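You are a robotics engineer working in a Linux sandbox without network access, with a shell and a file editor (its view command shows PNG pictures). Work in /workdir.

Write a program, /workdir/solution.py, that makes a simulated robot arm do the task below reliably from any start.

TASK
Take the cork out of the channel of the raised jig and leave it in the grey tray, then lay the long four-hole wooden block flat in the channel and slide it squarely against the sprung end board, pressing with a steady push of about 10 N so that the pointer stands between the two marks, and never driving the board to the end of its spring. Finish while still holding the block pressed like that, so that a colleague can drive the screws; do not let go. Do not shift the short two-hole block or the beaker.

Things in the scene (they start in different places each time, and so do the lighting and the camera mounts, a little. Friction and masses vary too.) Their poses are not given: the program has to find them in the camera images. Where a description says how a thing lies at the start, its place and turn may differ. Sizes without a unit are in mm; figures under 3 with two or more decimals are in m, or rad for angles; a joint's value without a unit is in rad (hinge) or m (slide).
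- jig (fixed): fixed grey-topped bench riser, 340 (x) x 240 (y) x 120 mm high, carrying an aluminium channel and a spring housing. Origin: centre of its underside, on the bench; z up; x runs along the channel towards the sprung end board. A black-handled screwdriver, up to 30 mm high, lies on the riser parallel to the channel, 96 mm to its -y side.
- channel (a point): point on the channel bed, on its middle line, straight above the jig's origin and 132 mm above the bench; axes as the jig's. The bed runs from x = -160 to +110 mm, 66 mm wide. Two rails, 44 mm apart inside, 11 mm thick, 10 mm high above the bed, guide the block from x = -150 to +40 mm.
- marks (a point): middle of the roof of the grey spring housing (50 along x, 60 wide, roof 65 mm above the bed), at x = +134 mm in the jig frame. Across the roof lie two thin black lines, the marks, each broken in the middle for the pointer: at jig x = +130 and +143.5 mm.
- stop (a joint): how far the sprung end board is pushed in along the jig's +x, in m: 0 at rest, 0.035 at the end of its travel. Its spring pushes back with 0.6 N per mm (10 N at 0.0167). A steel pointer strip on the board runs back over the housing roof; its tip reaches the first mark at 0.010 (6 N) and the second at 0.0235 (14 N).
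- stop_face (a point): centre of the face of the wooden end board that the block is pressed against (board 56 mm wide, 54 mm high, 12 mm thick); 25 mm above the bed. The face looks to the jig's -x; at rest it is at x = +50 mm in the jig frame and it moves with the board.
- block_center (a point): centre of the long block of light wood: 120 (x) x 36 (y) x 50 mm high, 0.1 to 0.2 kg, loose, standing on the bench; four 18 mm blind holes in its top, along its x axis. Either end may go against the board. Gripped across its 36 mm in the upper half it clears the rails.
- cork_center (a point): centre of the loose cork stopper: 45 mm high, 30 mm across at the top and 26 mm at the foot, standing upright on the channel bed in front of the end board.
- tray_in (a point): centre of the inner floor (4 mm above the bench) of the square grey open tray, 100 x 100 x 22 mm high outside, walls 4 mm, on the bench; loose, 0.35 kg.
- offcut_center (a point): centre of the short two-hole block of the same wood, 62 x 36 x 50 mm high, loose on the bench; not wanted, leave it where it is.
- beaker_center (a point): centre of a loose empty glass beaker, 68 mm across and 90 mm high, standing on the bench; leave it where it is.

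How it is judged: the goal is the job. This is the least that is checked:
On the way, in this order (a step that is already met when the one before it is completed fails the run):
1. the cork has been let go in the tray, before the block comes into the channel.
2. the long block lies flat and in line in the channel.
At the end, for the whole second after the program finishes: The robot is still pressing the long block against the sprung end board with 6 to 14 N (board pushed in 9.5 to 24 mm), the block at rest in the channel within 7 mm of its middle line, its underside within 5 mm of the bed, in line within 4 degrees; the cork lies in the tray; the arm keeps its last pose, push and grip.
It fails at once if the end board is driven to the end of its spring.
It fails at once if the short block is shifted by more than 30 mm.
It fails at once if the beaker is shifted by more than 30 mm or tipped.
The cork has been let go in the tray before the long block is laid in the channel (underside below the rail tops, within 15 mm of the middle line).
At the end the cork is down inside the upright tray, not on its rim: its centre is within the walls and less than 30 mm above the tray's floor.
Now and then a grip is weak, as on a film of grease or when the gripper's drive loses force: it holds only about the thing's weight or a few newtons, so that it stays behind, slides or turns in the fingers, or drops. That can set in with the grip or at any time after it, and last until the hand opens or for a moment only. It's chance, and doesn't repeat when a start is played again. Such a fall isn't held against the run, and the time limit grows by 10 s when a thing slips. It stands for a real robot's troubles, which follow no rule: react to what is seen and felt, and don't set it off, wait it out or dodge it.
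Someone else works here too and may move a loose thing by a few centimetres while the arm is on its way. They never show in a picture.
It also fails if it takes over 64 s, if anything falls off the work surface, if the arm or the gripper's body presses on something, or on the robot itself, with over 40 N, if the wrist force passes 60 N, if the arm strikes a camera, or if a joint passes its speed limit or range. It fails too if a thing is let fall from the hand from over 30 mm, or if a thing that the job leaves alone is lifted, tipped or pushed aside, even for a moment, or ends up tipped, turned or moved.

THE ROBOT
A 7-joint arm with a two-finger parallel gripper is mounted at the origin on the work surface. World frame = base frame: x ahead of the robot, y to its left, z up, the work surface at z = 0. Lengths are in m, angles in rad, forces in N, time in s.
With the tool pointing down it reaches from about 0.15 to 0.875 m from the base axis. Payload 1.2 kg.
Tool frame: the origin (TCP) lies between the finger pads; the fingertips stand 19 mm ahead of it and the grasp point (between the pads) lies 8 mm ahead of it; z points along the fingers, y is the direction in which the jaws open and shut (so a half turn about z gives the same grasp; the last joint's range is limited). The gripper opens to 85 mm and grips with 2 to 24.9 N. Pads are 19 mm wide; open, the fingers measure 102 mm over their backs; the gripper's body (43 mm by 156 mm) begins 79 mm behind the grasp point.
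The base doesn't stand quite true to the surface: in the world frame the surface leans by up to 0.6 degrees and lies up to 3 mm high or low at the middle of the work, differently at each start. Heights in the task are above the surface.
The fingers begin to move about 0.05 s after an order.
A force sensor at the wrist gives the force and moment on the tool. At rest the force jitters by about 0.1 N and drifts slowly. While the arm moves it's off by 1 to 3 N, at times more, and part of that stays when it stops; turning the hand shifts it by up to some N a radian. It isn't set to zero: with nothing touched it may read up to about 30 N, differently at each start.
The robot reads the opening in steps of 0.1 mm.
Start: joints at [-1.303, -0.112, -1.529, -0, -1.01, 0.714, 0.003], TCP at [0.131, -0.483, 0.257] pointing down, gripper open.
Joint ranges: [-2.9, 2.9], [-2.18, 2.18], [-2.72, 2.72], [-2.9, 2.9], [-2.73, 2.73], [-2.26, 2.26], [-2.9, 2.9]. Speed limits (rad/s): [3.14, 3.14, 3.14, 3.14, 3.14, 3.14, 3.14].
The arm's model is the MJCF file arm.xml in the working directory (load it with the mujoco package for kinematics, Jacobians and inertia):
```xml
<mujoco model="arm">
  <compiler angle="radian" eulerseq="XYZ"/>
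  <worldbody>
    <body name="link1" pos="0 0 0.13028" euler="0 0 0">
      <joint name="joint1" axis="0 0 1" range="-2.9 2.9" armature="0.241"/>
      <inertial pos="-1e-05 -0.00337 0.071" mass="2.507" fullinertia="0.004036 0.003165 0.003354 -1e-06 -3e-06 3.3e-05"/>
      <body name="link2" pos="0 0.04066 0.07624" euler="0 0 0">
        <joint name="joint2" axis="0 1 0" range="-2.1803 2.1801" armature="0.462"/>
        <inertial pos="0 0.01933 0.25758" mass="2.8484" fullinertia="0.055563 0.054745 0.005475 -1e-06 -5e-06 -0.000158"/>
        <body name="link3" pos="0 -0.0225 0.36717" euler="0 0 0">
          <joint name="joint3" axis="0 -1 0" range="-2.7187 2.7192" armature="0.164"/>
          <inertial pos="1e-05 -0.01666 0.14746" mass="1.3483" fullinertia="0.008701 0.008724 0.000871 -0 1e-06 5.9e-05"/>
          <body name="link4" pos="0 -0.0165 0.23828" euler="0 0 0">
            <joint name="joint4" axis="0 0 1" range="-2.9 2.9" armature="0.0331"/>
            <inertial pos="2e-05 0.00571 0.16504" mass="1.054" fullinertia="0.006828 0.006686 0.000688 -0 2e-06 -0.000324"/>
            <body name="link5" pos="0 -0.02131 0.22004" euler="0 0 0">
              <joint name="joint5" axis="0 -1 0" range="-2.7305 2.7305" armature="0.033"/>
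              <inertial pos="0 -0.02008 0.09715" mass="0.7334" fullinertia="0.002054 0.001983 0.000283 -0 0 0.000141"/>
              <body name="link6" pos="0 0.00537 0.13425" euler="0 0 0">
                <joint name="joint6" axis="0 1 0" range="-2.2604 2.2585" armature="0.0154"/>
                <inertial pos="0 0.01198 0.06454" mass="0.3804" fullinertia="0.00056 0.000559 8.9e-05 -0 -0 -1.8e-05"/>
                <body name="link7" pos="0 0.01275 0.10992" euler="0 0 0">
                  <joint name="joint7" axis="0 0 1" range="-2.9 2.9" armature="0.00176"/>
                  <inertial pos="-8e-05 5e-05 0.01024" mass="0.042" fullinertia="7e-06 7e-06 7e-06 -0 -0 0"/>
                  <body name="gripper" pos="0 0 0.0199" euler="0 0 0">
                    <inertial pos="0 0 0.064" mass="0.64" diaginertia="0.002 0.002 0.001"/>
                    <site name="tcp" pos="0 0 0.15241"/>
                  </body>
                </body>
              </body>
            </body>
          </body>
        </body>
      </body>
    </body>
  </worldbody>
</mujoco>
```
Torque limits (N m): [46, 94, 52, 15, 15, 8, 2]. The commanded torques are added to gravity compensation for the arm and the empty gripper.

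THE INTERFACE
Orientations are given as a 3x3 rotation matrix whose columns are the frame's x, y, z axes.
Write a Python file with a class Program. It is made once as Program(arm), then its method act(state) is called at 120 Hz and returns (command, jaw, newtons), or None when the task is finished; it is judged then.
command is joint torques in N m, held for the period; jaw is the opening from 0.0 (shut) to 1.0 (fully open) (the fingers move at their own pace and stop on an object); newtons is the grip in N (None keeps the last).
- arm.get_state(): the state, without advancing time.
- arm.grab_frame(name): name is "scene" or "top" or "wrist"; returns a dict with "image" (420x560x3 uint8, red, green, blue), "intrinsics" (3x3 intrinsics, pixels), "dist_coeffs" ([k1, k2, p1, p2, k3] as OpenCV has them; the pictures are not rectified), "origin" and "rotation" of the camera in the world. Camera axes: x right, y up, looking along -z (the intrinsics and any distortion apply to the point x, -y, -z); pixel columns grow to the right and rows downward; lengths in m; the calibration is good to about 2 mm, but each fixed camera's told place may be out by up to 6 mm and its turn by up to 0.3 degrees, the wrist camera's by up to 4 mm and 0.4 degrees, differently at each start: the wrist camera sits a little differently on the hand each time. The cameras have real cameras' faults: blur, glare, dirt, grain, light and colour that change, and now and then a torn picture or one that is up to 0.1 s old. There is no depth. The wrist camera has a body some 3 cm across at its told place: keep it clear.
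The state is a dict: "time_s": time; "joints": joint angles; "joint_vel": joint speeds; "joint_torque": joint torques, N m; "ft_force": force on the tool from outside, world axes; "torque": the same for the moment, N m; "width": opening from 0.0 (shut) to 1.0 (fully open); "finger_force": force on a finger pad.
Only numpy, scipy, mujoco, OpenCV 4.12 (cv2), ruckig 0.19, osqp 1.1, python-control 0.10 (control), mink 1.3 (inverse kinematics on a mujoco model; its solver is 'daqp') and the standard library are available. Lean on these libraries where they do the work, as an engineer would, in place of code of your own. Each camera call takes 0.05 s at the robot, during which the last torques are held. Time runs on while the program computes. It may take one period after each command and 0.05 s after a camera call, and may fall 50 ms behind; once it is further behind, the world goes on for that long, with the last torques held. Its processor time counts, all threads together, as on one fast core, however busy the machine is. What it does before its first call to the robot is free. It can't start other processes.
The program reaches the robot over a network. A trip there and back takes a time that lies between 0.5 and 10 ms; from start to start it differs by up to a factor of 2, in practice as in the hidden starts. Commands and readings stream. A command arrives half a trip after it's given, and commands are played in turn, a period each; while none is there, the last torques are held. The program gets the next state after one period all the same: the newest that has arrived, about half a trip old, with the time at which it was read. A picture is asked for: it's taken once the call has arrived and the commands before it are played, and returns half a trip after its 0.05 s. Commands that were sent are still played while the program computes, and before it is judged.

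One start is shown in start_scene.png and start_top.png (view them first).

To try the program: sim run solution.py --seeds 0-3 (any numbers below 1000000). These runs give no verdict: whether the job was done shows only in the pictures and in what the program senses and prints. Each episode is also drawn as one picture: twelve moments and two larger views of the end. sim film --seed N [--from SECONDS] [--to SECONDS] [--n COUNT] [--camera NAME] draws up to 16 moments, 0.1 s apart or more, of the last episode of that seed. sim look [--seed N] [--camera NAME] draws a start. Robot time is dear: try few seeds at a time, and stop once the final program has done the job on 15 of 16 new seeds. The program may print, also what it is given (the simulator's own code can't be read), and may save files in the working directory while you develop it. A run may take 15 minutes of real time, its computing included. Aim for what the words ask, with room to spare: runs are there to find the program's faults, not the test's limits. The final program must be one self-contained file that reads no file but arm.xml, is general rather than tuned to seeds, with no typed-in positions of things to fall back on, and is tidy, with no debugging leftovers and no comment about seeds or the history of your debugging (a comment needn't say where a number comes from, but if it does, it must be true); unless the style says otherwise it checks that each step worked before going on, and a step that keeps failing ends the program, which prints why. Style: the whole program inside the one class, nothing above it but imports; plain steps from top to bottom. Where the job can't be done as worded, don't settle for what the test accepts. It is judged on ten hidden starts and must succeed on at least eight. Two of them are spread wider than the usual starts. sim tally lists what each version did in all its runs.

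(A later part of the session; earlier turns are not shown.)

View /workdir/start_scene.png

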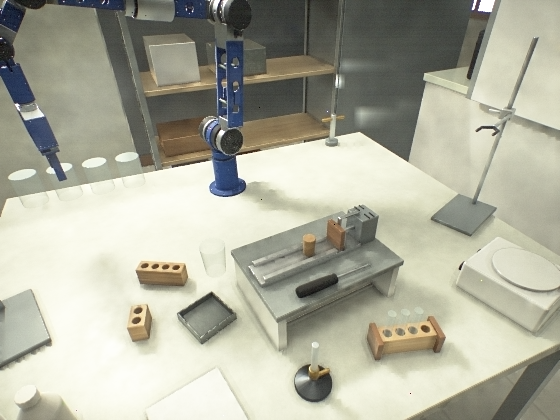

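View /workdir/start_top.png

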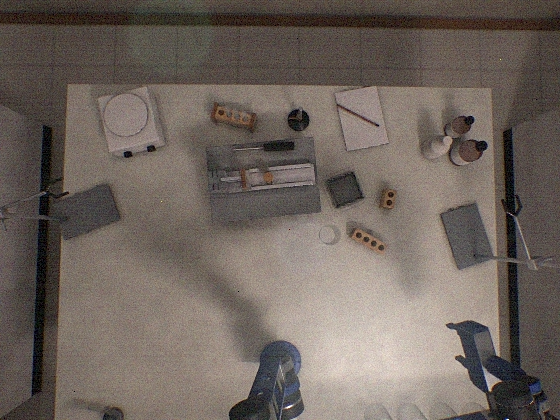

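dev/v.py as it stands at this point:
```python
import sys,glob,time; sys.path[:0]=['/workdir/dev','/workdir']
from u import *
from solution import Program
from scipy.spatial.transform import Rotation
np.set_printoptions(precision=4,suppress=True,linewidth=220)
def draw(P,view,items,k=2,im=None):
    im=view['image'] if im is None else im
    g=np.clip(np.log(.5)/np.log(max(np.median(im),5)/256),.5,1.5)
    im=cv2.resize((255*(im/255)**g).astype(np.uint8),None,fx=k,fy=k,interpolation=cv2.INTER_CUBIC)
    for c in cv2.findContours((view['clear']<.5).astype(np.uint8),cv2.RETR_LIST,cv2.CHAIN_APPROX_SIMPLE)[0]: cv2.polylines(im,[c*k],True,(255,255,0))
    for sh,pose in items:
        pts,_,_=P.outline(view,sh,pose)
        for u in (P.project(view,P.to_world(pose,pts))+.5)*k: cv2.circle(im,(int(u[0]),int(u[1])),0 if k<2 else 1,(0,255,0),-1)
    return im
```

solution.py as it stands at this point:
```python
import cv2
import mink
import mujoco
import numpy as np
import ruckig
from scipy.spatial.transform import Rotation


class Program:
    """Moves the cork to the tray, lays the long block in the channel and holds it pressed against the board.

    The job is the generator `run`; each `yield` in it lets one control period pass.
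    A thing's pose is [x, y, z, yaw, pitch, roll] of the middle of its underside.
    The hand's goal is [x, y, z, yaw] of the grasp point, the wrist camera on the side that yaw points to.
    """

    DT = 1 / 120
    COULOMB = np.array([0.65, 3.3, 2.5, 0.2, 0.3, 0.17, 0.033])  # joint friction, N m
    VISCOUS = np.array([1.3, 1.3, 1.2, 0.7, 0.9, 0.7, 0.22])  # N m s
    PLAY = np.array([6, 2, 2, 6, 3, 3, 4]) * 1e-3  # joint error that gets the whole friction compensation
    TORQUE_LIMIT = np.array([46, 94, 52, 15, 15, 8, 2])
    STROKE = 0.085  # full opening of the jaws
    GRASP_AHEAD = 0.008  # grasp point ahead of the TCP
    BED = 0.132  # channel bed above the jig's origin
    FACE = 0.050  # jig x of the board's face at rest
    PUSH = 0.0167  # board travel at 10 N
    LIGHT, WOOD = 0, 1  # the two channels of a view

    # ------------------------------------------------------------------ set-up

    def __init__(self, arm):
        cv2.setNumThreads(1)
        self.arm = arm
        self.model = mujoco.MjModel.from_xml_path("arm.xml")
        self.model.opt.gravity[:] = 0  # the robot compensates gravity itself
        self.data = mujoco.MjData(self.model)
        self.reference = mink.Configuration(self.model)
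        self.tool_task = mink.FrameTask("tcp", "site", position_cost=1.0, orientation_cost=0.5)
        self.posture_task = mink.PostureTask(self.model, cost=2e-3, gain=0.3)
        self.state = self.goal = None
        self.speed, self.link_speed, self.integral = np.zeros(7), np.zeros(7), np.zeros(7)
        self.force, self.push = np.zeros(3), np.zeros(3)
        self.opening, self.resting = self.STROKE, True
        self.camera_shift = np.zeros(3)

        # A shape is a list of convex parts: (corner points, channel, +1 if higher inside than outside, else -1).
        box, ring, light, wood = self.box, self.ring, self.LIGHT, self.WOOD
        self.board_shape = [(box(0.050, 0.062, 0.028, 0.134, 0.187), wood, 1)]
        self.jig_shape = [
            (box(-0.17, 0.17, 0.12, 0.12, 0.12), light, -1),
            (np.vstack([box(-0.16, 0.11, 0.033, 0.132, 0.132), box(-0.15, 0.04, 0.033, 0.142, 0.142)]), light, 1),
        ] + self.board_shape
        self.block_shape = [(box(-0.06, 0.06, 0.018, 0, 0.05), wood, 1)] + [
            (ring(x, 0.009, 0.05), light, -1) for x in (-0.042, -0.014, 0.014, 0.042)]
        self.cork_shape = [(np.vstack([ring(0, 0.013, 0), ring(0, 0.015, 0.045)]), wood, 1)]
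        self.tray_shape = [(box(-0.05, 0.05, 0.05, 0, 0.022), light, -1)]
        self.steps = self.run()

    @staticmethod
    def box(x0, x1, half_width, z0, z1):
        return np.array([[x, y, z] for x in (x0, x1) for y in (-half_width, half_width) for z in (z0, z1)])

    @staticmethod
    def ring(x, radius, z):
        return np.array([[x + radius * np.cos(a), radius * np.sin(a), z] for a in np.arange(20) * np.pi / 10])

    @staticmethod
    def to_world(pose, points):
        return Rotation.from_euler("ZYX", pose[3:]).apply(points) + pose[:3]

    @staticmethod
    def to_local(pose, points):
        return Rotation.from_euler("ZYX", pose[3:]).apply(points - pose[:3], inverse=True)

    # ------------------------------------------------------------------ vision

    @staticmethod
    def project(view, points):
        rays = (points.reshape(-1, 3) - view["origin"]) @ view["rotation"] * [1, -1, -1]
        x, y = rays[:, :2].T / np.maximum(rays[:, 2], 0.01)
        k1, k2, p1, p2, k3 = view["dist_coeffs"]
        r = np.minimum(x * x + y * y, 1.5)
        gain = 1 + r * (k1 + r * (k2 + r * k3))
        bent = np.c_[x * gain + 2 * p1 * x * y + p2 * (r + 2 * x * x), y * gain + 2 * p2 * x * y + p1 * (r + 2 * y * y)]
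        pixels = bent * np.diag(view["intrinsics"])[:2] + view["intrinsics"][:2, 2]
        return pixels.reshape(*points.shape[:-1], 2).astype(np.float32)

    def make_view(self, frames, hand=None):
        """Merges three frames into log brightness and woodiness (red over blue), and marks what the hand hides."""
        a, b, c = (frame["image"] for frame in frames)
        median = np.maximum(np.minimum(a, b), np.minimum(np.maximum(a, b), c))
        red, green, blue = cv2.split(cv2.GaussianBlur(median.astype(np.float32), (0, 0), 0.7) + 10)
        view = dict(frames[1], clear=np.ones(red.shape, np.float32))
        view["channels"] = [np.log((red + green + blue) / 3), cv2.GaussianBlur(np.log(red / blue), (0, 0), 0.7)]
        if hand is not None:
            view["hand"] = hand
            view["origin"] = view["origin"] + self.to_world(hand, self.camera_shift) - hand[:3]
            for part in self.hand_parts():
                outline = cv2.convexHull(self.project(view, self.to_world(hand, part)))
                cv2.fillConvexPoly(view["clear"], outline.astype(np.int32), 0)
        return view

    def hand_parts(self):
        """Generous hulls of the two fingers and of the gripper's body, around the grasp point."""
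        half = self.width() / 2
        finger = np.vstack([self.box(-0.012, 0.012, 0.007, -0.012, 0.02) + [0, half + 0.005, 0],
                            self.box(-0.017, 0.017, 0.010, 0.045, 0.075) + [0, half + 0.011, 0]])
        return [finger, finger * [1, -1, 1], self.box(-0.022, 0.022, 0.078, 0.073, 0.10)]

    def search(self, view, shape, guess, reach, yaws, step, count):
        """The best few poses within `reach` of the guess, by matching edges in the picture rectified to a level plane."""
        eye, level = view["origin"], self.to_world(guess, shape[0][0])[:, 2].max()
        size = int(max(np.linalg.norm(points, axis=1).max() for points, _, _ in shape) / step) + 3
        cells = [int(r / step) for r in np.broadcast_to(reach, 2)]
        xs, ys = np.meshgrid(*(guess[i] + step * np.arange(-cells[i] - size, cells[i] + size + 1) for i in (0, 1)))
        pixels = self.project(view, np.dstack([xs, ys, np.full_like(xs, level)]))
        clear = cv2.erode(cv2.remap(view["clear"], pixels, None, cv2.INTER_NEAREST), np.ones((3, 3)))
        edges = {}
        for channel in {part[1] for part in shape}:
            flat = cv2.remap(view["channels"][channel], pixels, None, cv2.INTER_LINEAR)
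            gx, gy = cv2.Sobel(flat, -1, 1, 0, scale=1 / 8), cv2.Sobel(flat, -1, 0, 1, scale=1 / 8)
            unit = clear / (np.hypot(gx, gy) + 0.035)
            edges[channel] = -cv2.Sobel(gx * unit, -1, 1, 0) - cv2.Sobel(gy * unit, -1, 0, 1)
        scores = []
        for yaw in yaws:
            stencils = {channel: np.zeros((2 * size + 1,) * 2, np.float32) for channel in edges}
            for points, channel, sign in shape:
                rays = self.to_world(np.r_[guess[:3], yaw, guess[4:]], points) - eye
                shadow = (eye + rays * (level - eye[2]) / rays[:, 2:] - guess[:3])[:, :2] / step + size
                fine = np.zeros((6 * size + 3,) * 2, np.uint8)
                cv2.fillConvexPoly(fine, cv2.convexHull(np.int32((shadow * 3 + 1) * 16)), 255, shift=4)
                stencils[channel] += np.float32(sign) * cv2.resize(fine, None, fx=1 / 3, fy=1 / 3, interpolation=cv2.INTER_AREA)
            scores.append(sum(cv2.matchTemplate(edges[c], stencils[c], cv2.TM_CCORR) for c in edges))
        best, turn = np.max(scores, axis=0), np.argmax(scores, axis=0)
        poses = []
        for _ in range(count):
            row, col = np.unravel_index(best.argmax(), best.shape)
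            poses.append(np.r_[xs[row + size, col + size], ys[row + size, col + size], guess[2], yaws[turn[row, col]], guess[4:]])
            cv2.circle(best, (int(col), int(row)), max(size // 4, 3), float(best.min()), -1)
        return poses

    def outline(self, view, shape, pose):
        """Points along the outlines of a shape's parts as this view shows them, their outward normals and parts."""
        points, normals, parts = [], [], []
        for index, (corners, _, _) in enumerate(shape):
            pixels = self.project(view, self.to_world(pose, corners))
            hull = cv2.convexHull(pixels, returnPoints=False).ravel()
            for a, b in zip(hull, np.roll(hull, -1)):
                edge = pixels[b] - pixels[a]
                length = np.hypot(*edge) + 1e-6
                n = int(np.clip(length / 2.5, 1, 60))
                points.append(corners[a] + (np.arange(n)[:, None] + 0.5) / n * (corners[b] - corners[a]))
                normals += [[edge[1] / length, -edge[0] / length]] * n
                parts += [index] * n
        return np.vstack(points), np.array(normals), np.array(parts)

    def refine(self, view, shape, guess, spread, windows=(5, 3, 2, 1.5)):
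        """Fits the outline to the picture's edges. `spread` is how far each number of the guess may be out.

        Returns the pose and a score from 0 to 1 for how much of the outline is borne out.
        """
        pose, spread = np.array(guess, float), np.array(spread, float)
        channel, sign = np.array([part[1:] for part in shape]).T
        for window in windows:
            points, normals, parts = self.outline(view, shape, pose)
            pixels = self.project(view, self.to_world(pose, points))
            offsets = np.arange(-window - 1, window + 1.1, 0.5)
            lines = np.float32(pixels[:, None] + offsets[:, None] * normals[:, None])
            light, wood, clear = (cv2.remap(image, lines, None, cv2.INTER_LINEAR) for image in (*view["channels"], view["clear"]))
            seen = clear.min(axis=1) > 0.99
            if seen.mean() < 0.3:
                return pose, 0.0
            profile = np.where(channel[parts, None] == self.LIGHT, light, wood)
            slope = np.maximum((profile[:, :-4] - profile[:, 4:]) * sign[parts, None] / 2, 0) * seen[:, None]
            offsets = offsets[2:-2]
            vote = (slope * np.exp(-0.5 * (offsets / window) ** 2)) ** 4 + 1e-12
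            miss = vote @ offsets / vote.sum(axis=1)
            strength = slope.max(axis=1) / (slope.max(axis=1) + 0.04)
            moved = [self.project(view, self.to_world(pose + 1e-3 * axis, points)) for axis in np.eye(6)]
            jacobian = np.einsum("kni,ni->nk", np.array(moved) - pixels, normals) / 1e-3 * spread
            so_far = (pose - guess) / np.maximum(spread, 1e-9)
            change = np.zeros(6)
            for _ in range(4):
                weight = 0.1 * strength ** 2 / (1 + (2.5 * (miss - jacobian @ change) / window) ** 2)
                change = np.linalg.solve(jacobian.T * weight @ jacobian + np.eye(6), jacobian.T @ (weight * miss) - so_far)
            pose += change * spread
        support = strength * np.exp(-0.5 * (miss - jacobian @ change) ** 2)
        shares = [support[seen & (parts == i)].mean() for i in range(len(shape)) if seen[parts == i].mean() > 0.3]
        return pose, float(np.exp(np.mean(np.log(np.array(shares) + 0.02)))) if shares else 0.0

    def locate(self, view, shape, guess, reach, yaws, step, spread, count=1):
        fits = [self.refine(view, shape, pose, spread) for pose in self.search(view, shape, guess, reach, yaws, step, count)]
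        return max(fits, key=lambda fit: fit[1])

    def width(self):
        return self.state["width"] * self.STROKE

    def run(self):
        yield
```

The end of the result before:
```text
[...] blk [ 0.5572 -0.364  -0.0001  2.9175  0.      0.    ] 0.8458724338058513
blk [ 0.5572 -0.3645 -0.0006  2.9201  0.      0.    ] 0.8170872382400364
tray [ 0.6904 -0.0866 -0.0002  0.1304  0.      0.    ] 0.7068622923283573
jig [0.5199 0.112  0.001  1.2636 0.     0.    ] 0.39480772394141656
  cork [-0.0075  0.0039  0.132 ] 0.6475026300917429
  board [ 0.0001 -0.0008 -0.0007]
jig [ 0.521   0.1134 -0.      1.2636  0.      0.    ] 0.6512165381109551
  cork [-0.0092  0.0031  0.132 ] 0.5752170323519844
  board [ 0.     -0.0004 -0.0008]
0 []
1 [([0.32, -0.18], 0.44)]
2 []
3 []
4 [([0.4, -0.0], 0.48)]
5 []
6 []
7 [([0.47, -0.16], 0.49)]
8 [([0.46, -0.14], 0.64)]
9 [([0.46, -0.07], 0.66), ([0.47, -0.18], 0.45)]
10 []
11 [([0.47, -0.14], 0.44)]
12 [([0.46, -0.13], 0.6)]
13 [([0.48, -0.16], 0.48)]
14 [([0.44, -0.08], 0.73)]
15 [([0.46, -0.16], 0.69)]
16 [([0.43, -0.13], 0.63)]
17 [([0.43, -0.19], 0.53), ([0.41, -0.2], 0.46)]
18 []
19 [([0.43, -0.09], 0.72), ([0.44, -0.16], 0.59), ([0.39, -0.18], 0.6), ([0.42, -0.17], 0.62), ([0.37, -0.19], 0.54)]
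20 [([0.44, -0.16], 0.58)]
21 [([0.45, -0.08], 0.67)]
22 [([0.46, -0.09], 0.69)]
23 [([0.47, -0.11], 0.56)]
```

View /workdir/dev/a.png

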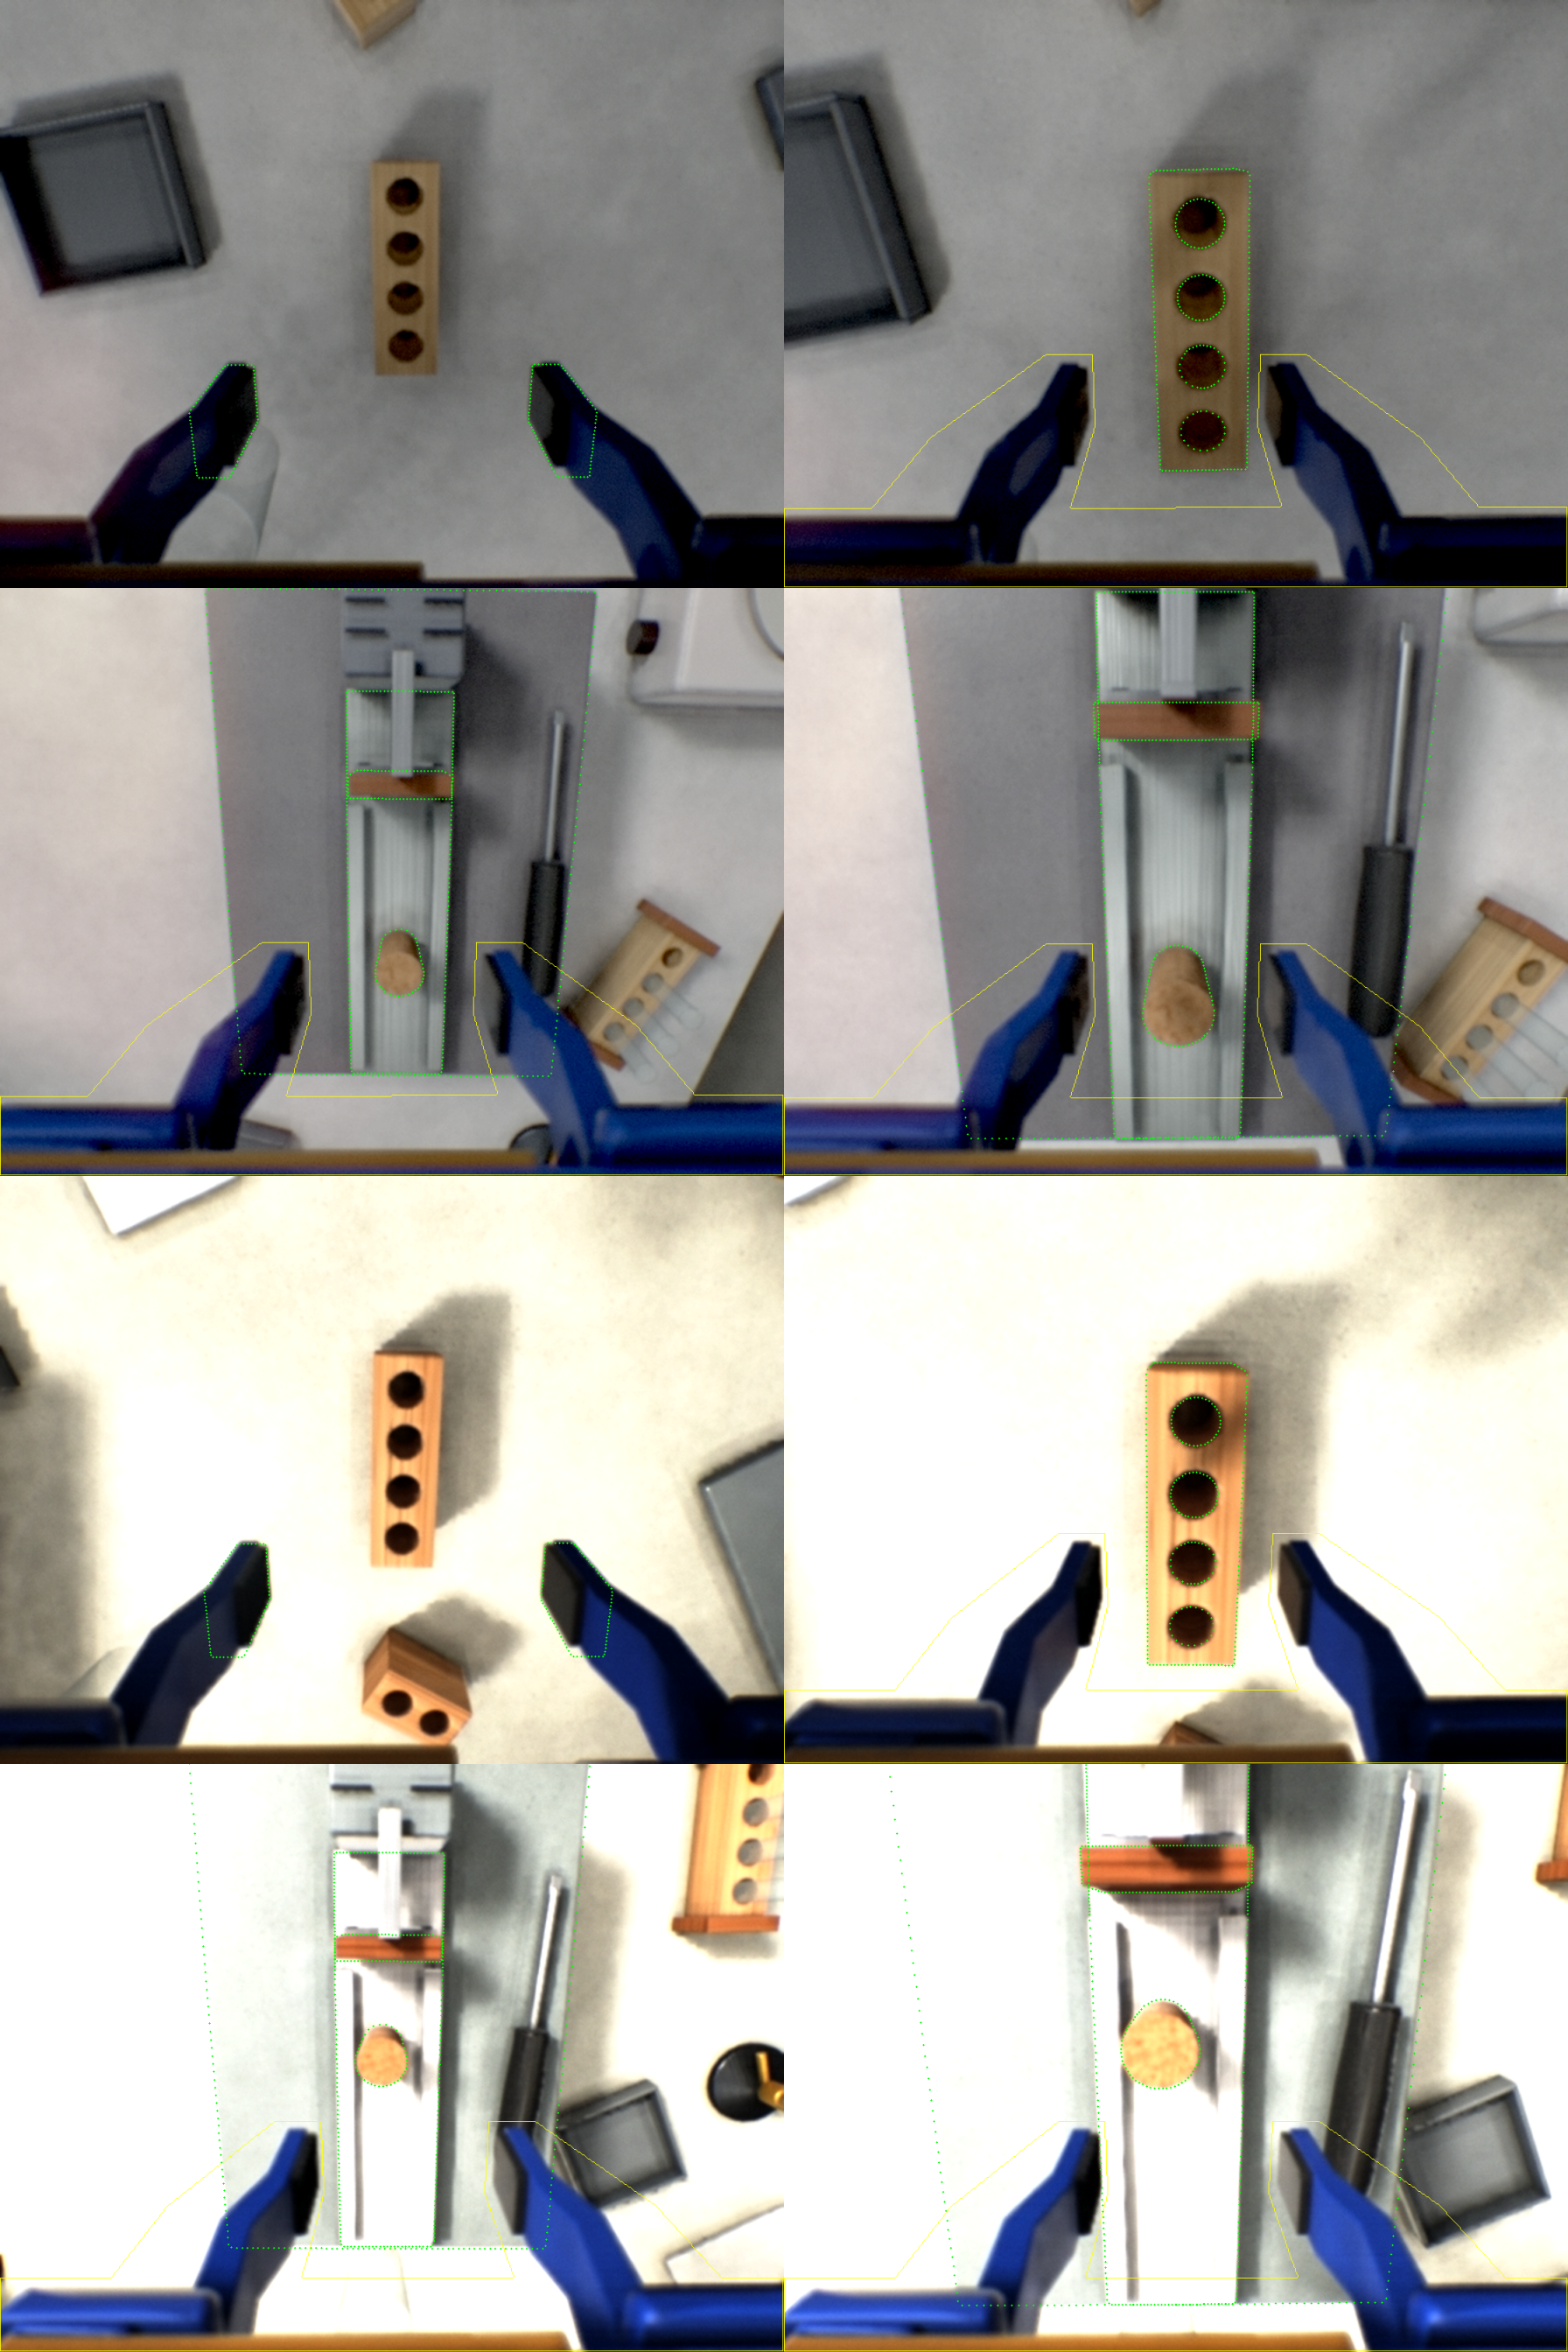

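```bash
cd /workdir; python - <<'E'
s=open('solution.py').read()
head,vis=s.split("    # ------------------------------------------------------------------ vision\n")
vis=vis[:vis.index("    def width(self):")]
open('dev/vision.txt','w').write("    # ------------------------------------------------------------------ vision\n"+vis)
E
cat > dev/head.txt <<'E'
import cv2
import mink
import mujoco
import numpy as np
import ruckig
from scipy.spatial.transform import Rotation


class Program:
    """Moves the cork to the tray, lays the long block in the channel and holds it pressed against the board.

    The job is the generator `run`; each `yield` in it lets one control period pass.
    A thing's pose is [x, y, z, yaw, pitch, roll] of the middle of its underside.
    The hand's pose is that of the grasp point, with z up the fingers and x towards the wrist camera.
    """

    DT = 1 / 120
    COULOMB = np.array([0.65, 3.3, 2.5, 0.2, 0.3, 0.17, 0.033])  # joint friction, N m
    VISCOUS = np.array([1.3, 1.3, 1.2, 0.7, 0.9, 0.7, 0.22])  # N m s
    PLAY = np.array([6, 2, 2, 6, 3, 3, 4]) * 1e-3  # joint error that gets the whole friction compensation
    TORQUE_LIMIT = np.array([46, 94, 52, 15, 15, 8, 2])
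    STROKE = 0.085  # full opening of the jaws
    GRIP = 24.9  # N
    GRASP_AHEAD = 0.008  # grasp point ahead of the TCP
    GRASP_HEIGHT = 0.035  # grasp point above the underside of the block or the upright cork
    BED = 0.132  # channel bed above the jig's origin
    FACE = 0.050  # jig x of the board's face at rest
    SPRING = 600  # N/m
    PUSH = 10 / SPRING  # board travel wanted
    JIG_SOLIDS = [(-0.17, 0.17, 0.12, 0.15), (0.05, 0.16, 0.03, 0.20)]  # x from, x to, half width, top
    LIGHT, WOOD = 0, 1  # the two channels of a view
    TRIES = 5

    def __init__(self, arm):
        cv2.setNumThreads(1)
        self.arm = arm
        self.model = mujoco.MjModel.from_xml_path("arm.xml")
        self.model.opt.gravity[:] = 0  # the robot compensates gravity itself
        self.data = mujoco.MjData(self.model)
        self.reference = mink.Configuration(self.model)
        self.tool_task = mink.FrameTask("tcp", "site", position_cost=1.0, orientation_cost=0.5)
        self.posture_task = mink.PostureTask(self.model, cost=2e-3, gain=0.3)
        self.state = self.goal = self.tare = None
        self.speed, self.link_speed, self.integral = np.zeros(7), np.zeros(7), np.zeros(7)
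        self.force, self.push, self.camera_shift = np.zeros(3), 0.0, np.zeros(3)
        self.opening, self.resting = self.STROKE, False
        self.jig = self.cork = self.tray = self.block = self.hold = None

        # A shape is a list of convex parts: (corner points, channel, +1 if higher inside than outside, else -1).
        box, ring, light, wood = self.box, self.ring, self.LIGHT, self.WOOD
        self.board_shape = [(box(0.050, 0.062, 0.028, 0.134, 0.187), wood, 1)]
        self.jig_shape = [
            (box(-0.17, 0.17, 0.12, 0.12, 0.12), light, -1),
            (np.vstack([box(-0.16, 0.11, 0.033, 0.132, 0.132), box(-0.15, 0.04, 0.033, 0.142, 0.142)]), light, 1),
        ] + self.board_shape
        self.block_shape = [(box(-0.06, 0.06, 0.018, 0, 0.05), wood, 1)] + [
            (ring(x, 0.009, 0.05), light, -1) for x in (-0.042, -0.014, 0.014, 0.042)]
        self.cork_shape = [(np.vstack([ring(0, 0.013, 0), ring(0, 0.015, 0.045)]), wood, 1)]
        self.tray_shape = [(box(-0.05, 0.05, 0.05, 0, 0.022), light, -1)]
        self.steps = self.run()

    # ------------------------------------------------------------------ the job

    def run(self):
        try:
            yield from self.keep_trying("survey the bench", self.survey)
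            yield from self.keep_trying("calibrate the wrist camera", self.calibrate_wrist_camera)
            yield from self.keep_trying("measure the jig", self.measure_jig)
            yield from self.keep_trying("put the cork in the tray", self.move_cork)
            yield from self.keep_trying("press the block against the board", self.mount_block)
        except RuntimeError as reason:
            self.say(f"giving up: {reason}")

    def keep_trying(self, name, step):
        """Runs a step until it reports no trouble."""
        for _ in range(self.TRIES):
            trouble = yield from step()
            self.say(f"{name}: {trouble or 'done'}")
            if not trouble:
                return
        raise RuntimeError(f"could not {name}: {trouble}")

    def say(self, text):
        print(f"{self.state['time_s']:5.1f} s  {text}")

    def survey(self):
        """Finds the jig, the tray and the long block roughly, in the top camera."""
        view = yield from self.look("top")
        middle, reach, spread = np.array([0.45, 0, 0, 0, 0, 0]), (0.33, 0.6), [0.01, 0.01, 0, 0.1, 0, 0]
        jigs = [self.locate(view, self.jig_shape, middle, reach, half + self.turns(0, 180, 2.5), 0.005, spread, 8)
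                for half in (0, np.pi)]
        self.jig, jig_score = max(jigs, key=lambda fit: fit[1])
        self.tray, tray_score = self.locate(view, self.tray_shape, middle, reach, self.turns(0, 90, 6), 0.004, spread, 4)
        self.block, block_score = self.locate(view, self.block_shape, middle, reach, self.turns(0, 180, 6), 0.003, spread, 4)
        if min(jig_score, tray_score, block_score) < 0.5:
            return f"unsure of the jig ({jig_score:.2f}), the tray ({tray_score:.2f}) or the block ({block_score:.2f})"

    def calibrate_wrist_camera(self):
        """Finds where the camera really sits on the hand, from where it sees the fingertips."""
        view = yield from self.look("wrist", hide_hand=False)
        tip = self.box(-0.0095, 0.0095, 0.00425, -0.011, 0.019) + [0, self.width() / 2 + 0.00425, 0]
        shape = [(tip, self.LIGHT, -1), (tip * [1, -1, 1], self.LIGHT, -1)]
        seen, score = self.refine(view, shape, view["hand"], [0.004, 0.004, 0.004, 0, 0, 0], (14, 8, 4, 2, 1.5))
        shift = -self.to_local(view["hand"], seen[:3])
        if score < 0.3 or np.abs(shift).max() > 0.009:
            return "the fingertips are not clear in the picture"
        self.camera_shift = shift

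    def measure_jig(self):
        """Measures the jig from close above, and finds the cork in its channel."""
        yaw = self.best_yaw(self.to_world(self.jig, [0, 0, 0.3]), [self.jig[3]])
        yield from self.travel([*self.to_world(self.jig, [-0.025, 0, 0.28]), yaw])
        view = yield from self.look("wrist")
        jig, score = self.locate(view, self.jig_shape, self.jig, 0.025, [self.jig[3]], 0.002, [0.005, 0.005, 0.004, 0.007, 0, 0])
        if score < 0.25:
            return "the jig is not clear in the picture"
        self.jig = jig
        guess = np.r_[self.to_world(jig, [-0.055, 0, self.BED]), jig[3:]]
        self.cork, score = self.locate(view, self.cork_shape, guess, 0.09, [jig[3]], 0.002, [0.005, 0.005, 0, 0, 0, 0], 4)
        if score < 0.35:
            return "no cork in the channel"

    def move_cork(self):
        trouble = yield from self.pick_cork()
        if not trouble:
            trouble = yield from self.place_cork()
        if trouble:
            yield from self.release()
        return trouble

    def pick_cork(self):
        self.opening = 0.056
        for _ in range(self.TRIES):
            grasp = self.cork[:3] + [0, 0, self.GRASP_HEIGHT]
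            yaw = self.best_yaw(grasp, [self.jig[3]])
            yield from self.travel([*grasp + [0, 0, 0.04], yaw])
            view = yield from self.look("wrist")
            cork, score = self.locate(view, self.cork_shape, self.cork, 0.06, [yaw], 0.0015, [0.005, 0.005, 0, 0, 0, 0], 3)
            if score < 0.35:
                return "the cork is not where it was"
            shift, self.cork = np.linalg.norm(cork[:2] - self.cork[:2]), cork
            if shift < 0.005:
                break
        return (yield from self.grasp([*cork[:2], grasp[2], yaw], 0.028))

    def place_cork(self):
        floor = self.tray[2] + 0.004 + self.GRASP_HEIGHT
        yaw = self.best_yaw(np.r_[self.tray[:2], floor], self.turns(0, 360, 10))
        for _ in range(self.TRIES):
            yield from self.travel([*self.tray[:2], floor + 0.065, yaw])
            if not self.holds(0.028):
                return "the cork fell"
            view = yield from self.look("wrist")
            tray, score = self.locate(view, self.tray_shape, self.tray, 0.07, self.tray[3] + self.turns(-45, 45, 5), 0.002,
                                      [0.005, 0.005, 0.002, 0.1, 0, 0], 3)
            if score < 0.4:
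                raise RuntimeError("the tray is not where it was")
            shift, self.tray = np.linalg.norm(tray[:2] - self.tray[:2]), tray
            if shift < 0.008:
                break
        yield from self.move([*tray[:2], floor + 0.015, yaw], 0.15, 8)
        yield from self.move([*tray[:2], floor - 0.005, yaw], 0.04, 4)
        yield from self.release(0.048)
        view = yield from self.look("wrist")
        self.cork, score = self.locate(view, self.cork_shape, tray + [0, 0, 0.004, 0, 0, 0], 0.04, [yaw], 0.0015,
                                       [0.005, 0.005, 0, 0, 0, 0], 3)
        if score < 0.35:
            return "the cork is not in the tray"

    def mount_block(self):
        trouble = yield from self.pick_block()
        if not trouble and not self.in_channel(self.block):
            trouble = yield from self.lay_block()
        if not trouble:
            trouble = yield from self.press_block()
        if trouble:
            yield from self.set_down()
        return trouble

    def pick_block(self):
        self.opening = 0.054
        for rise in [0.12] + [0.04] * self.TRIES:
            grasp = self.block[:3] + [0, 0, self.GRASP_HEIGHT]
            self.block[3] = yaw = self.best_yaw(grasp, self.block[3] + self.turns(0, 360, 180))
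            yield from self.travel([*grasp + [0, 0, rise], yaw])
            view = yield from self.look("wrist")
            block, score = self.locate(view, self.block_shape, self.block, 0.07, yaw + self.turns(-45, 46, 5), 0.002,
                                       [0.005, 0.005, 0.003, 0.1, 0, 0], 3)
            if score < 0.6:
                return "the block is not where it was"
            shift, self.block = np.abs((block - self.block) * [1, 1, 0, 0.06, 0, 0]).max(), block
            if shift < 0.003 and rise < 0.1:
                break
        self.hold = np.array([0, 0, -self.GRASP_HEIGHT, 0, 0, 0])
        return (yield from self.grasp(block[:4] + [0, 0, self.GRASP_HEIGHT, 0], 0.036))

    def lay_block(self):
        yield from self.move(self.goal + [0, 0, 0.02, 0], 0.15)
        trouble = yield from self.check_block()
        if trouble:
            return trouble
        yaw = self.best_yaw(self.to_world(self.jig, [0, 0, 0.2]), [self.jig[3]])
        yield from self.travel(self.goal_for_block(-0.015, 0, 0.03, yaw))
        for aside in (0, 0.003, -0.003):
            trouble = yield from self.check_block()
            if trouble:
                return trouble
            yield from self.move(self.goal_for_block(-0.015, aside, 0.017, yaw), 0.1, 8)
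            yield from self.wait(0.2)
            yield from self.touch_down(self.goal_for_block(-0.015, aside, -0.006, yaw))
            trouble = yield from self.check_block()
            if trouble or self.in_channel(self.block):
                return trouble
            yield from self.move(self.goal + [0, 0, 0.012, 0], 0.1)
        return "the block does not go in between the rails"

    def press_block(self):
        along = self.to_world(self.jig, [1, 0, 0]) - self.jig[:3]
        trouble = yield from self.check_block()
        if trouble:
            return trouble
        at_rest = self.board_travel(self.view, 0)
        self.tare = self.force.copy()
        travel = self.block_past_face() - at_rest
        for _ in range(self.TRIES):
            yield from self.move(self.goal + np.r_[along * (self.PUSH - travel), 0], 0.03, 15)
            yield from self.wait(0.3)
            trouble = yield from self.check_block()
            by_block = self.block_past_face() - at_rest
            by_board = self.board_travel(self.view, max(by_block, 0)) - at_rest
            travel = np.median([by_block, by_board, self.push / self.SPRING])
            self.say(f"push {self.push:.1f} N; board in by {by_board * 1000:.1f} mm, block by {by_block * 1000:.1f} mm")
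            if trouble or not self.in_channel(self.block):
                trouble = trouble or "the block has left the channel"
                break
            if abs(travel - self.PUSH) < 0.002:
                push = self.push
                yield from self.wait(0.5)
                if abs(self.push - push) < 1.5:
                    return None
                trouble = "the push did not stay steady"
                break
        yield from self.move(self.goal - np.r_[along * (max(travel, 0) + 0.008), 0], 0.05)
        self.tare, self.push = None, 0.0
        return trouble or "the board does not come to the marks"

    # ------------------------------------------------------------------ parts of the steps

    def grasp(self, goal, size):
        """Comes down around a thing of this width and closes on it."""
        yield from self.move([*goal[:2], self.goal[2], goal[3]], 0.1)
        if not (yield from self.move(goal, 0.08, 7)):
            return "the fingers met something on the way down"
        yield from self.wait(0.1)
        self.opening = 0.0
        yield from self.wait(0.5)
        if not self.holds(size):
            return "the jaws closed on nothing"

    def release(self, opening=0.054):
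        self.opening = opening
        yield from self.wait(0.4)
        yield from self.move(self.goal + [0, 0, 0.045, 0], 0.2)

    def touch_down(self, goal):
        """Lowers gently until the held thing is borne, then takes the arm's weight off it."""
        if not (yield from self.move(goal, 0.03, 6)):
            self.goal[2] = self.hand()[2] + 0.0005
            self.integral[:] = 0

    def set_down(self):
        """Lets go of the block, but only once it is borne."""
        if self.holds(0.036):
            yield from self.touch_down(np.r_[self.goal[:2], self.block[2] + 0.02, self.goal[3]])
        yield from self.release()

    def check_block(self):
        """Measures how the block sits in the hand, and reports if it has slipped."""
        if not self.holds(0.036):
            return "the block fell"
        self.view = view = yield from self.look("wrist")
        hand = view["hand"]
        guess = np.r_[self.to_world(hand, self.hold[:3]), hand[3:] + self.hold[3:]]
        spread = [0.005, 0.005, 0.005, 0.03, 0.1, 0]
        self.block, score = self.locate(view, self.block_shape, guess, 0.04, [guess[3]], 0.0015, spread, 3)
        hold = np.r_[self.to_local(hand, self.block[:3]), self.block[3:] - hand[3:]]
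        slide, self.hold = np.linalg.norm(hold[:3] - self.hold[:3]), hold
        if score < 0.6 or slide > 0.005 or abs(hold[4]) > 0.07:
            return "the block has slipped in the fingers"

    def goal_for_block(self, gap, aside, height, yaw):
        """The hand's goal that puts the held block in line over the channel, its end `gap` past the board's face."""
        place = self.to_world(self.jig, [self.FACE - 0.06 + gap, aside, self.BED + height])
        yaw -= self.hold[3]
        return np.r_[self.to_world(np.r_[place, yaw, 0, 0], -self.hold[:3]), yaw]

    def in_channel(self, block):
        x, y, z = self.to_local(self.jig, block[:3])
        return -0.16 < x < 0.03 and abs(y) < 0.007 and abs(z - self.BED) < 0.005 and abs(np.sin(block[3] - self.jig[3])) < 0.08

    def block_past_face(self):
        return self.to_local(self.jig, self.to_world(self.block, [[-0.06, 0, 0.04], [0.06, 0, 0.04]]))[:, 0].max() - self.FACE

    def board_travel(self, view, expected):
        guess = np.r_[self.to_world(self.jig, [expected, 0, 0]), self.jig[3:]]
        board, _ = self.refine(view, self.board_shape, guess, [0.005, 0.005, 0, 0, 0, 0], (12, 6, 3, 2))
        return self.to_local(self.jig, board[:3])[0]

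    def holds(self, size):
        return abs(self.width() - size) < 0.005

    def width(self):
        return self.state["width"] * self.STROKE

    # ------------------------------------------------------------------ moving

    def jig_clearance(self, points, solid):
        """Level distance of each point from one of the jig's solids."""
        x0, x1, half_width, _ = solid
        x, y, _ = self.to_local(self.jig, points).T
        return np.hypot(x - np.clip(x, x0, x1), y - np.clip(y, -half_width, half_width))

    def best_yaw(self, point, yaws):
        """Of these turns of the hand, one that the wrist can make and that keeps clear of the jig, with least turning."""
        bearing = np.arctan2(point[1], point[0])
        hull = np.vstack([*self.hand_parts(), self.box(0.05, 0.09, 0.02, 0.12, 0.12)])

        def cost(yaw):
            points = self.to_world(np.r_[point, yaw, 0, 0], hull)
            gaps = [self.jig_clearance(points, solid)[points[:, 2] < self.jig[2] + solid[3] + 0.01] for solid in self.JIG_SOLIDS]
            return 100 * (abs(yaw - bearing) > 2.6) - 200 * np.concatenate([*gaps, [0.035]]).min() + abs(yaw - self.goal[3])

        return min((bearing + (yaw - bearing + np.pi) % (2 * np.pi) - np.pi for yaw in yaws), key=cost)

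    def travel(self, goal):
        """Goes up, across at a height that clears everything on the way, and down."""
        if np.linalg.norm(goal[:2] - self.goal[:2]) > 0.02 or abs(goal[3] - self.goal[3]) > 0.3:
            path = np.linspace(self.goal[:3], goal[:3], 40)
            tops = [solid[3] for solid in self.JIG_SOLIDS if self.jig_clearance(path, solid).min() < 0.068]
            height = self.jig[2] + max([0.115, *tops]) + 0.058
            yield from self.move([*self.goal[:2], max(self.goal[2], height), self.goal[3]], 0.3)
            yield from self.move([*goal[:2], max(goal[2], height), goal[3]], 0.45)
        if not (yield from self.move(goal, 0.25, 12)):
            raise RuntimeError("the hand met something on its way")

    def move(self, goal, speed, force_limit=25):
        """Moves the hand straight to [x, y, z, yaw]. Brakes and returns False if the force changes by over the limit."""
        planner, now, step = ruckig.Ruckig(4, self.DT), ruckig.InputParameter(4), ruckig.OutputParameter(4)
        now.current_position, now.target_position = list(self.goal), list(goal)
        now.max_velocity, now.max_acceleration, now.max_jerk = [speed] * 3 + [1.7], [1.2] * 3 + [5], [8] * 3 + [30]
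        now.synchronization = ruckig.Synchronization.Phase
        start, free, result = self.force.copy(), True, ruckig.Result.Working
        while result == ruckig.Result.Working:
            if free and np.linalg.norm(self.force - start) > force_limit:
                free = False
                now.control_interface, now.synchronization = ruckig.ControlInterface.Velocity, ruckig.Synchronization.No
                now.max_acceleration, now.max_jerk = [3] * 3 + [10], [100] * 3 + [300]
            result = planner.update(now, step)
            step.pass_to_input(now)
            self.goal = np.array(step.new_position)
            yield
        return free

    def wait(self, seconds):
        for _ in range(round(seconds / self.DT)):
            yield

    def look(self, camera, hide_hand=True):
        """Takes pictures with the arm at rest. Joint friction holds it until the next command."""
        yield from self.wait(0.15)
        for _ in range(50):
            if np.abs(self.link_speed).max() < 0.015:
                break
            yield
        self.resting = True
        yield
        frames = [self.arm.grab_frame(camera), self.arm.grab_frame(camera)]
        hand = self.hand(self.arm.get_state()) if camera == "wrist" else None
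        frames.append(self.arm.grab_frame(camera))
        self.resting = False
        return self.make_view(frames, hand, hide_hand)

    # ------------------------------------------------------------------ control

    def act(self, state):
        self.sense(state)
        if next(self.steps, "finished") == "finished":
            return None
        return self.torques(), self.opening / self.STROKE, self.GRIP

    def sense(self, state):
        before, self.state = self.state, state
        if before is None:
            self.force = state["ft_force"].copy()
            self.goal = self.hand()[:4]
            self.reference.update(state["joints"])
            self.posture_task.set_target(state["joints"])
            for _ in range(20):
                self.follow_goal()
        elif state["time_s"] > before["time_s"]:
            self.link_speed = (state["joints"] - before["joints"]) / (state["time_s"] - before["time_s"])
        self.force += 0.35 * (state["ft_force"] - self.force)
        if self.tare is not None:
            along = [np.cos(self.jig[3]), np.sin(self.jig[3]), 0]
            self.push += 0.1 * ((self.tare - self.force) @ along - self.push)

    def hand(self, state=None):
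        self.data.qpos[:] = (state or self.state)["joints"]
        mujoco.mj_kinematics(self.model, self.data)
        axes = self.data.site_xmat[0].reshape(3, 3)
        angles = Rotation.from_matrix(axes * [-1, 1, -1]).as_euler("ZYX")
        if self.goal is not None:
            angles[0] += 2 * np.pi * round((self.goal[3] - angles[0]) / (2 * np.pi))
        return np.r_[self.data.site_xpos[0] + self.GRASP_AHEAD * axes[:, 2], angles]

    def follow_goal(self):
        """One step of inverse kinematics for the reference arm; returns its joint speeds."""
        turn = mink.SO3.from_z_radians(self.goal[3]) @ mink.SO3.from_y_radians(np.pi)
        self.tool_task.set_target(mink.SE3.from_rotation_and_translation(turn, self.goal[:3] + [0, 0, self.GRASP_AHEAD]))
        self.posture_task.target_q[[0, 6]] = self.reference.q[[0, 6]]
        speed = mink.solve_ik(self.reference, [self.tool_task, self.posture_task], self.DT, "daqp", damping=1e-9)
        speed /= max(1, np.abs(speed).max() / 2.6)
        self.reference.integrate_inplace(speed, self.DT)
        return speed

    def torques(self):
        """Computed torque with friction compensation, and the push on the board fed forward."""
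        speed = self.follow_goal()
        acceleration, self.speed = np.clip((speed - self.speed) / self.DT, -15, 15), speed
        self.data.qpos[:], self.data.qvel[:] = self.reference.q, speed
        mujoco.mj_forward(self.model, self.data)
        inertia, jacobian = np.zeros((7, 7)), np.zeros((3, 7))
        mujoco.mj_fullM(self.model, self.data, inertia)
        mujoco.mj_jacSite(self.model, self.data, jacobian, None, 0)
        load = np.zeros(7)
        if self.tare is not None:
            load = np.clip(self.push, 0, 12) * np.array([np.cos(self.jig[3]), np.sin(self.jig[3]), 0]) @ jacobian
        if self.resting:
            return load
        # The readings lag the reference. The gears have play, so damping uses the links' speed as well as the motors'.
        error = self.reference.q - 2 * self.DT * speed - self.state["joints"]
        rate = speed - 1.5 * self.DT * acceleration - 0.65 * self.link_speed - 0.35 * self.state["joint_vel"]
        stiffness = 19 ** 2 * inertia + np.diag([0, 0, 0, 8, 8, 6, 1.5])
        damping = 35 * inertia + np.diag([0, 0, 0, 0.2, 0.2, 0.15, 0.03])
        self.integral += 3 * self.DT * stiffness @ (error - np.clip(error, -self.PLAY / 3, self.PLAY / 3))
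        self.integral = np.clip(self.integral, -self.COULOMB, self.COULOMB)
        friction = 0.85 * self.COULOMB * np.clip(speed / 0.01 + error / self.PLAY, -1, 1) + self.VISCOUS * speed
        torque = inertia @ acceleration + self.data.qfrc_bias + stiffness @ error + damping @ rate + self.integral + friction + load
        return np.clip(torque, -self.TORQUE_LIMIT, self.TORQUE_LIMIT)

    # ------------------------------------------------------------------ geometry

    @staticmethod
    def box(x0, x1, half_width, z0, z1):
        return np.array([[x, y, z] for x in (x0, x1) for y in (-half_width, half_width) for z in (z0, z1)])

    @staticmethod
    def ring(x, radius, z):
        return np.array([[x + radius * np.cos(a), radius * np.sin(a), z] for a in np.arange(20) * np.pi / 10])

    @staticmethod
    def turns(first, last, step):
        return np.radians(np.arange(first, last, step))

    @staticmethod
    def to_world(pose, points):
        return Rotation.from_euler("ZYX", pose[3:]).apply(points) + pose[:3]

    @staticmethod
    def to_local(pose, points):
        return Rotation.from_euler("ZYX", pose[3:]).apply(points - pose[:3], inverse=True)

E
python - <<'E'
v=open('dev/vision.txt').read().replace("frames, hand=None)","frames, hand=None, hide_hand=True)").replace("for part in self.hand_parts():","for part in self.hand_parts() if hide_hand else []:")
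open('solution.py','w').write(open('dev/head.txt').read()+v.rstrip()+'\n')
E
cat > dev/dbg.py <<'E'
import sys,pickle,time,os,traceback
sys.path.insert(0,'/workdir')
import numpy as np, solution
class Program(solution.Program):
    def __init__(s,arm):
        super().__init__(arm); s.L=[]; s.V=[]; s.msg=[]
    def say(s,t): s.msg.append((s.state['time_s'],t)); super().say(t)
    def make_view(s,frames,*a):
        v=super().make_view(frames,*a); x,y,z=(f['image'] for f in frames)
        s.V.append(dict(frame=dict(frames[1],image=np.maximum(np.minimum(x,y),np.minimum(np.maximum(x,y),z))),args=a,t=s.state['time_s'],width=s.state['width'],shift=s.camera_shift,fits=[],jig=s.jig)); v['id']=len(s.V)-1; return v
    def refine(s,view,shape,*a,**k):
        r=super().refine(view,shape,*a,**k)
        if not getattr(s,'inloc',0): s.V[view['id']]['fits'].append((shape,r[0].copy(),r[1]))
        return r
    def locate(s,view,shape,*a,**k):
        s.inloc=1; r=super().locate(view,shape,*a,**k); s.inloc=0
        s.V[view['id']]['fits'].append((shape,r[0].copy(),r[1])); return r
    def act(s,st):
        try: r=super().act(st)
        except Exception: traceback.print_exc(file=sys.stdout); r=None
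        if r is not None: s.L.append(np.r_[st['time_s'],s.goal[:4],s.hand()[:6],st['ft_force'],st['width']*85,st['finger_force'],s.push,st['joints'],st['torque']])
        if r is None or st['time_s']>63 and len(s.L)%120==0:
            print('shift',(s.camera_shift*1000).round(1))
            pickle.dump((s.L,s.V,s.msg),open('/workdir/data/last.pkl','wb'))
        return r
E
cat > dev/go.sh <<'E'
#!/bin/bash
# usage: go.sh program seeds...
p=$1; shift
for s in "$@"; do sim run $p --seeds $s | grep -v '^1 run\|printed:'; mv data/last.pkl data/r_$s.pkl 2>/dev/null; done
E
cat > dev/show.py <<'E'
from v import *
import matplotlib; matplotlib.use('Agg'); import matplotlib.pyplot as PL
L,V,msg=pickle.load(open(f'data/r_{sys.argv[1]}.pkl','rb'));L=np.array(L);P=Program(None);ims=[]
lo=int(sys.argv[2]) if len(sys.argv)>2 else 0
for i,d in enumerate(V):
    P.state={'width':d['width']};P.camera_shift=d['shift'];v=P.make_view([d['frame']]*3,*d['args'])
    im=draw(P,v,[(s,p) for s,p,c in d['fits'] if c>.2],1);cv2.putText(im,f"{i} t{d['t']:.1f} "+' '.join(f'{c:.2f}' for *_,c in d['fits']),(5,20),0,.7,(255,0,0),2);ims.append(im)
    print(i,round(d['t'],1),[(p.round(4).tolist(),round(c,2)) for _,p,c in d['fits']][:3])
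sheet(ims[lo:lo+16],4,'dev/a.png')
f,ax=PL.subplots(5,1,figsize=(18,11),sharex=True)
ax[0].plot(L[:,0],(L[:,5:8]-L[:,1:4])*1000);ax[0].set_ylim(-8,8);ax[1].plot(L[:,0],np.degrees(np.c_[L[:,8]-L[:,4],L[:,9:11]]));ax[1].set_ylim(-2,2)
ax[2].plot(L[:,0],L[:,11:14]-L[0,11:14]);ax[3].plot(L[:,0],L[:,14:17]);ax[4].plot(L[:,0],L[:,5:8])
for a in ax:a.grid()
PL.tight_layout();PL.savefig('dev/b.png',dpi=85)
E
chmod +x dev/go.sh; dev/go.sh dev/dbg.py 1; python dev/show.py 1
```

```text
seed 1: ran (56.16 s, 0.5 s of it while the program computed)
  peaks (forces smoothed over 0.04 s; joint_speed as a share of its limit): {'wrist_N': 8.89, 'joint_speed': 0.47}
      0.2 s  survey the bench: done
      1.0 s  calibrate the wrist camera: done
      3.8 s  measure the jig: done
     10.3 s  put the cork in the tray: the cork fell
     20.2 s  put the cork in the tray: done
     33.8 s  push 8.6 N; board in by 12.5 mm, block by 14.6 mm
     35.7 s  press the block against the board: the block has slipped in the fingers
     46.2 s  press the block against the board: the block has slipped in the fingers
     49.2 s  press the block against the board: the block is not where it was
     52.0 s  press the block against the board: the block is not where it was
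     54.9 s  press the block against the board: the block is not where it was
     54.9 s  giving up: could not press the block against the board: the block is not where it was
    shift [ 3.  -3.7 -2. ]
seed 1 drawn, picture: /workdir/pics/film_27_1.png
0 0.2 [([0.5686, 0.2418, 0.0, 1.8404, 0.0, 0.0], 0.75), ([0.5687, 0.2415, 0.0, 4.9811, 0.0, 0.0], 0.6), ([0.5004, -0.1451, 0.0, -0.0077, 0.0, 0.0], 0.85)]
1 1.0 [([0.1326, -0.4755, 0.2473, -1.3086, 0.0005, 0.0028], 0.64)]
2 3.8 [([0.5736, 0.2335, -0.0038, 1.8396, 0.0, 0.0], 0.74), ([0.5902, 0.177, 0.1282, 1.8396, 0.0, 0.0], 0.74)]
3 5.2 [([0.59, 0.1771, 0.1282, 1.8396, 0.0, 0.0], 0.73)]
4 12.5 [([0.5899, 0.1774, 0.1282, 1.8396, 0.0, 0.0], 0.73)]
5 16.8 [([0.5076, -0.1599, 0.0001, -0.0164, 0.0, 0.0], 0.79)]
6 17.8 [([0.5078, -0.1585, -0.0, -0.0168, 0.0, 0.0], 0.76)]
7 20.2 [([0.5076, -0.1589, 0.004, 1.9199, 0.0, 0.0], 0.81)]
8 23.4 [([0.4325, -0.3266, -0.0014, -0.1849, 0.0, 0.0], 0.83)]
9 24.5 [([0.4329, -0.327, -0.001, -0.1848, 0.0, 0.0], 0.77)]
10 26.6 [([0.433, -0.3275, 0.0172, -0.1897, 0.0103, -0.0003], 0.72)]
11 29.9 [([0.5792, 0.2103, 0.1585, 1.8402, -0.014, 0.0029], 0.69)]
12 31.7 [([0.5797, 0.2111, 0.1304, 1.8424, -0.0322, 0.0012], 0.65)]
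13 32.0 [([0.5802, 0.2115, 0.1305, 1.8426, -0.035, 0.0002], 0.65), ([0.5737, 0.235, -0.0038, 1.8396, 0.0, 0.0], 0.56)]
14 33.8 [([0.5705, 0.2413, 0.1311, 1.8383, -0.0578, 0.0022], 0.6), ([0.5706, 0.2471, -0.0038, 1.8396, 0.0, 0.0], 0.64)]
15 37.0 [([0.5772, 0.223, 0.134, 1.8381, -0.0578, 0.0022], 0.74)]
16 38.3 [([0.5847, 0.1979, 0.1341, 1.836, -0.0578, 0.0022], 0.73)]
17 40.2 [([0.5778, 0.2232, 0.1345, 1.8367, -0.0578, 0.0022], 0.75)]
18 42.1 [([0.5779, 0.2233, 0.1333, 1.8355, -0.0578, 0.0022], 0.74)]
19 44.3 [([0.5802, 0.2185, 0.1472, 1.839, 0.0237, -0.0003], 0.69)]
20 47.1 [([0.5773, 0.2251, 0.1472, 1.838, 0.0237, -0.0003], 0.62)]
21 48.1 [([0.5845, 0.2003, 0.1444, 1.8372, 0.0237, -0.0003], 0.57)]
22 49.9 [([0.5769, 0.2259, 0.1474, 1.8386, 0.0237, -0.0003], 0.6)]
23 50.9 [([0.5845, 0.2, 0.1443, 1.8377, 0.0237, -0.0003], 0.57)]
24 52.7 [([0.5769, 0.226, 0.1477, 1.8389, 0.0237, -0.0003], 0.6)]
25 53.7 [([0.5845, 0.2, 0.1444, 1.8378, 0.0237, -0.0003], 0.57)]
```

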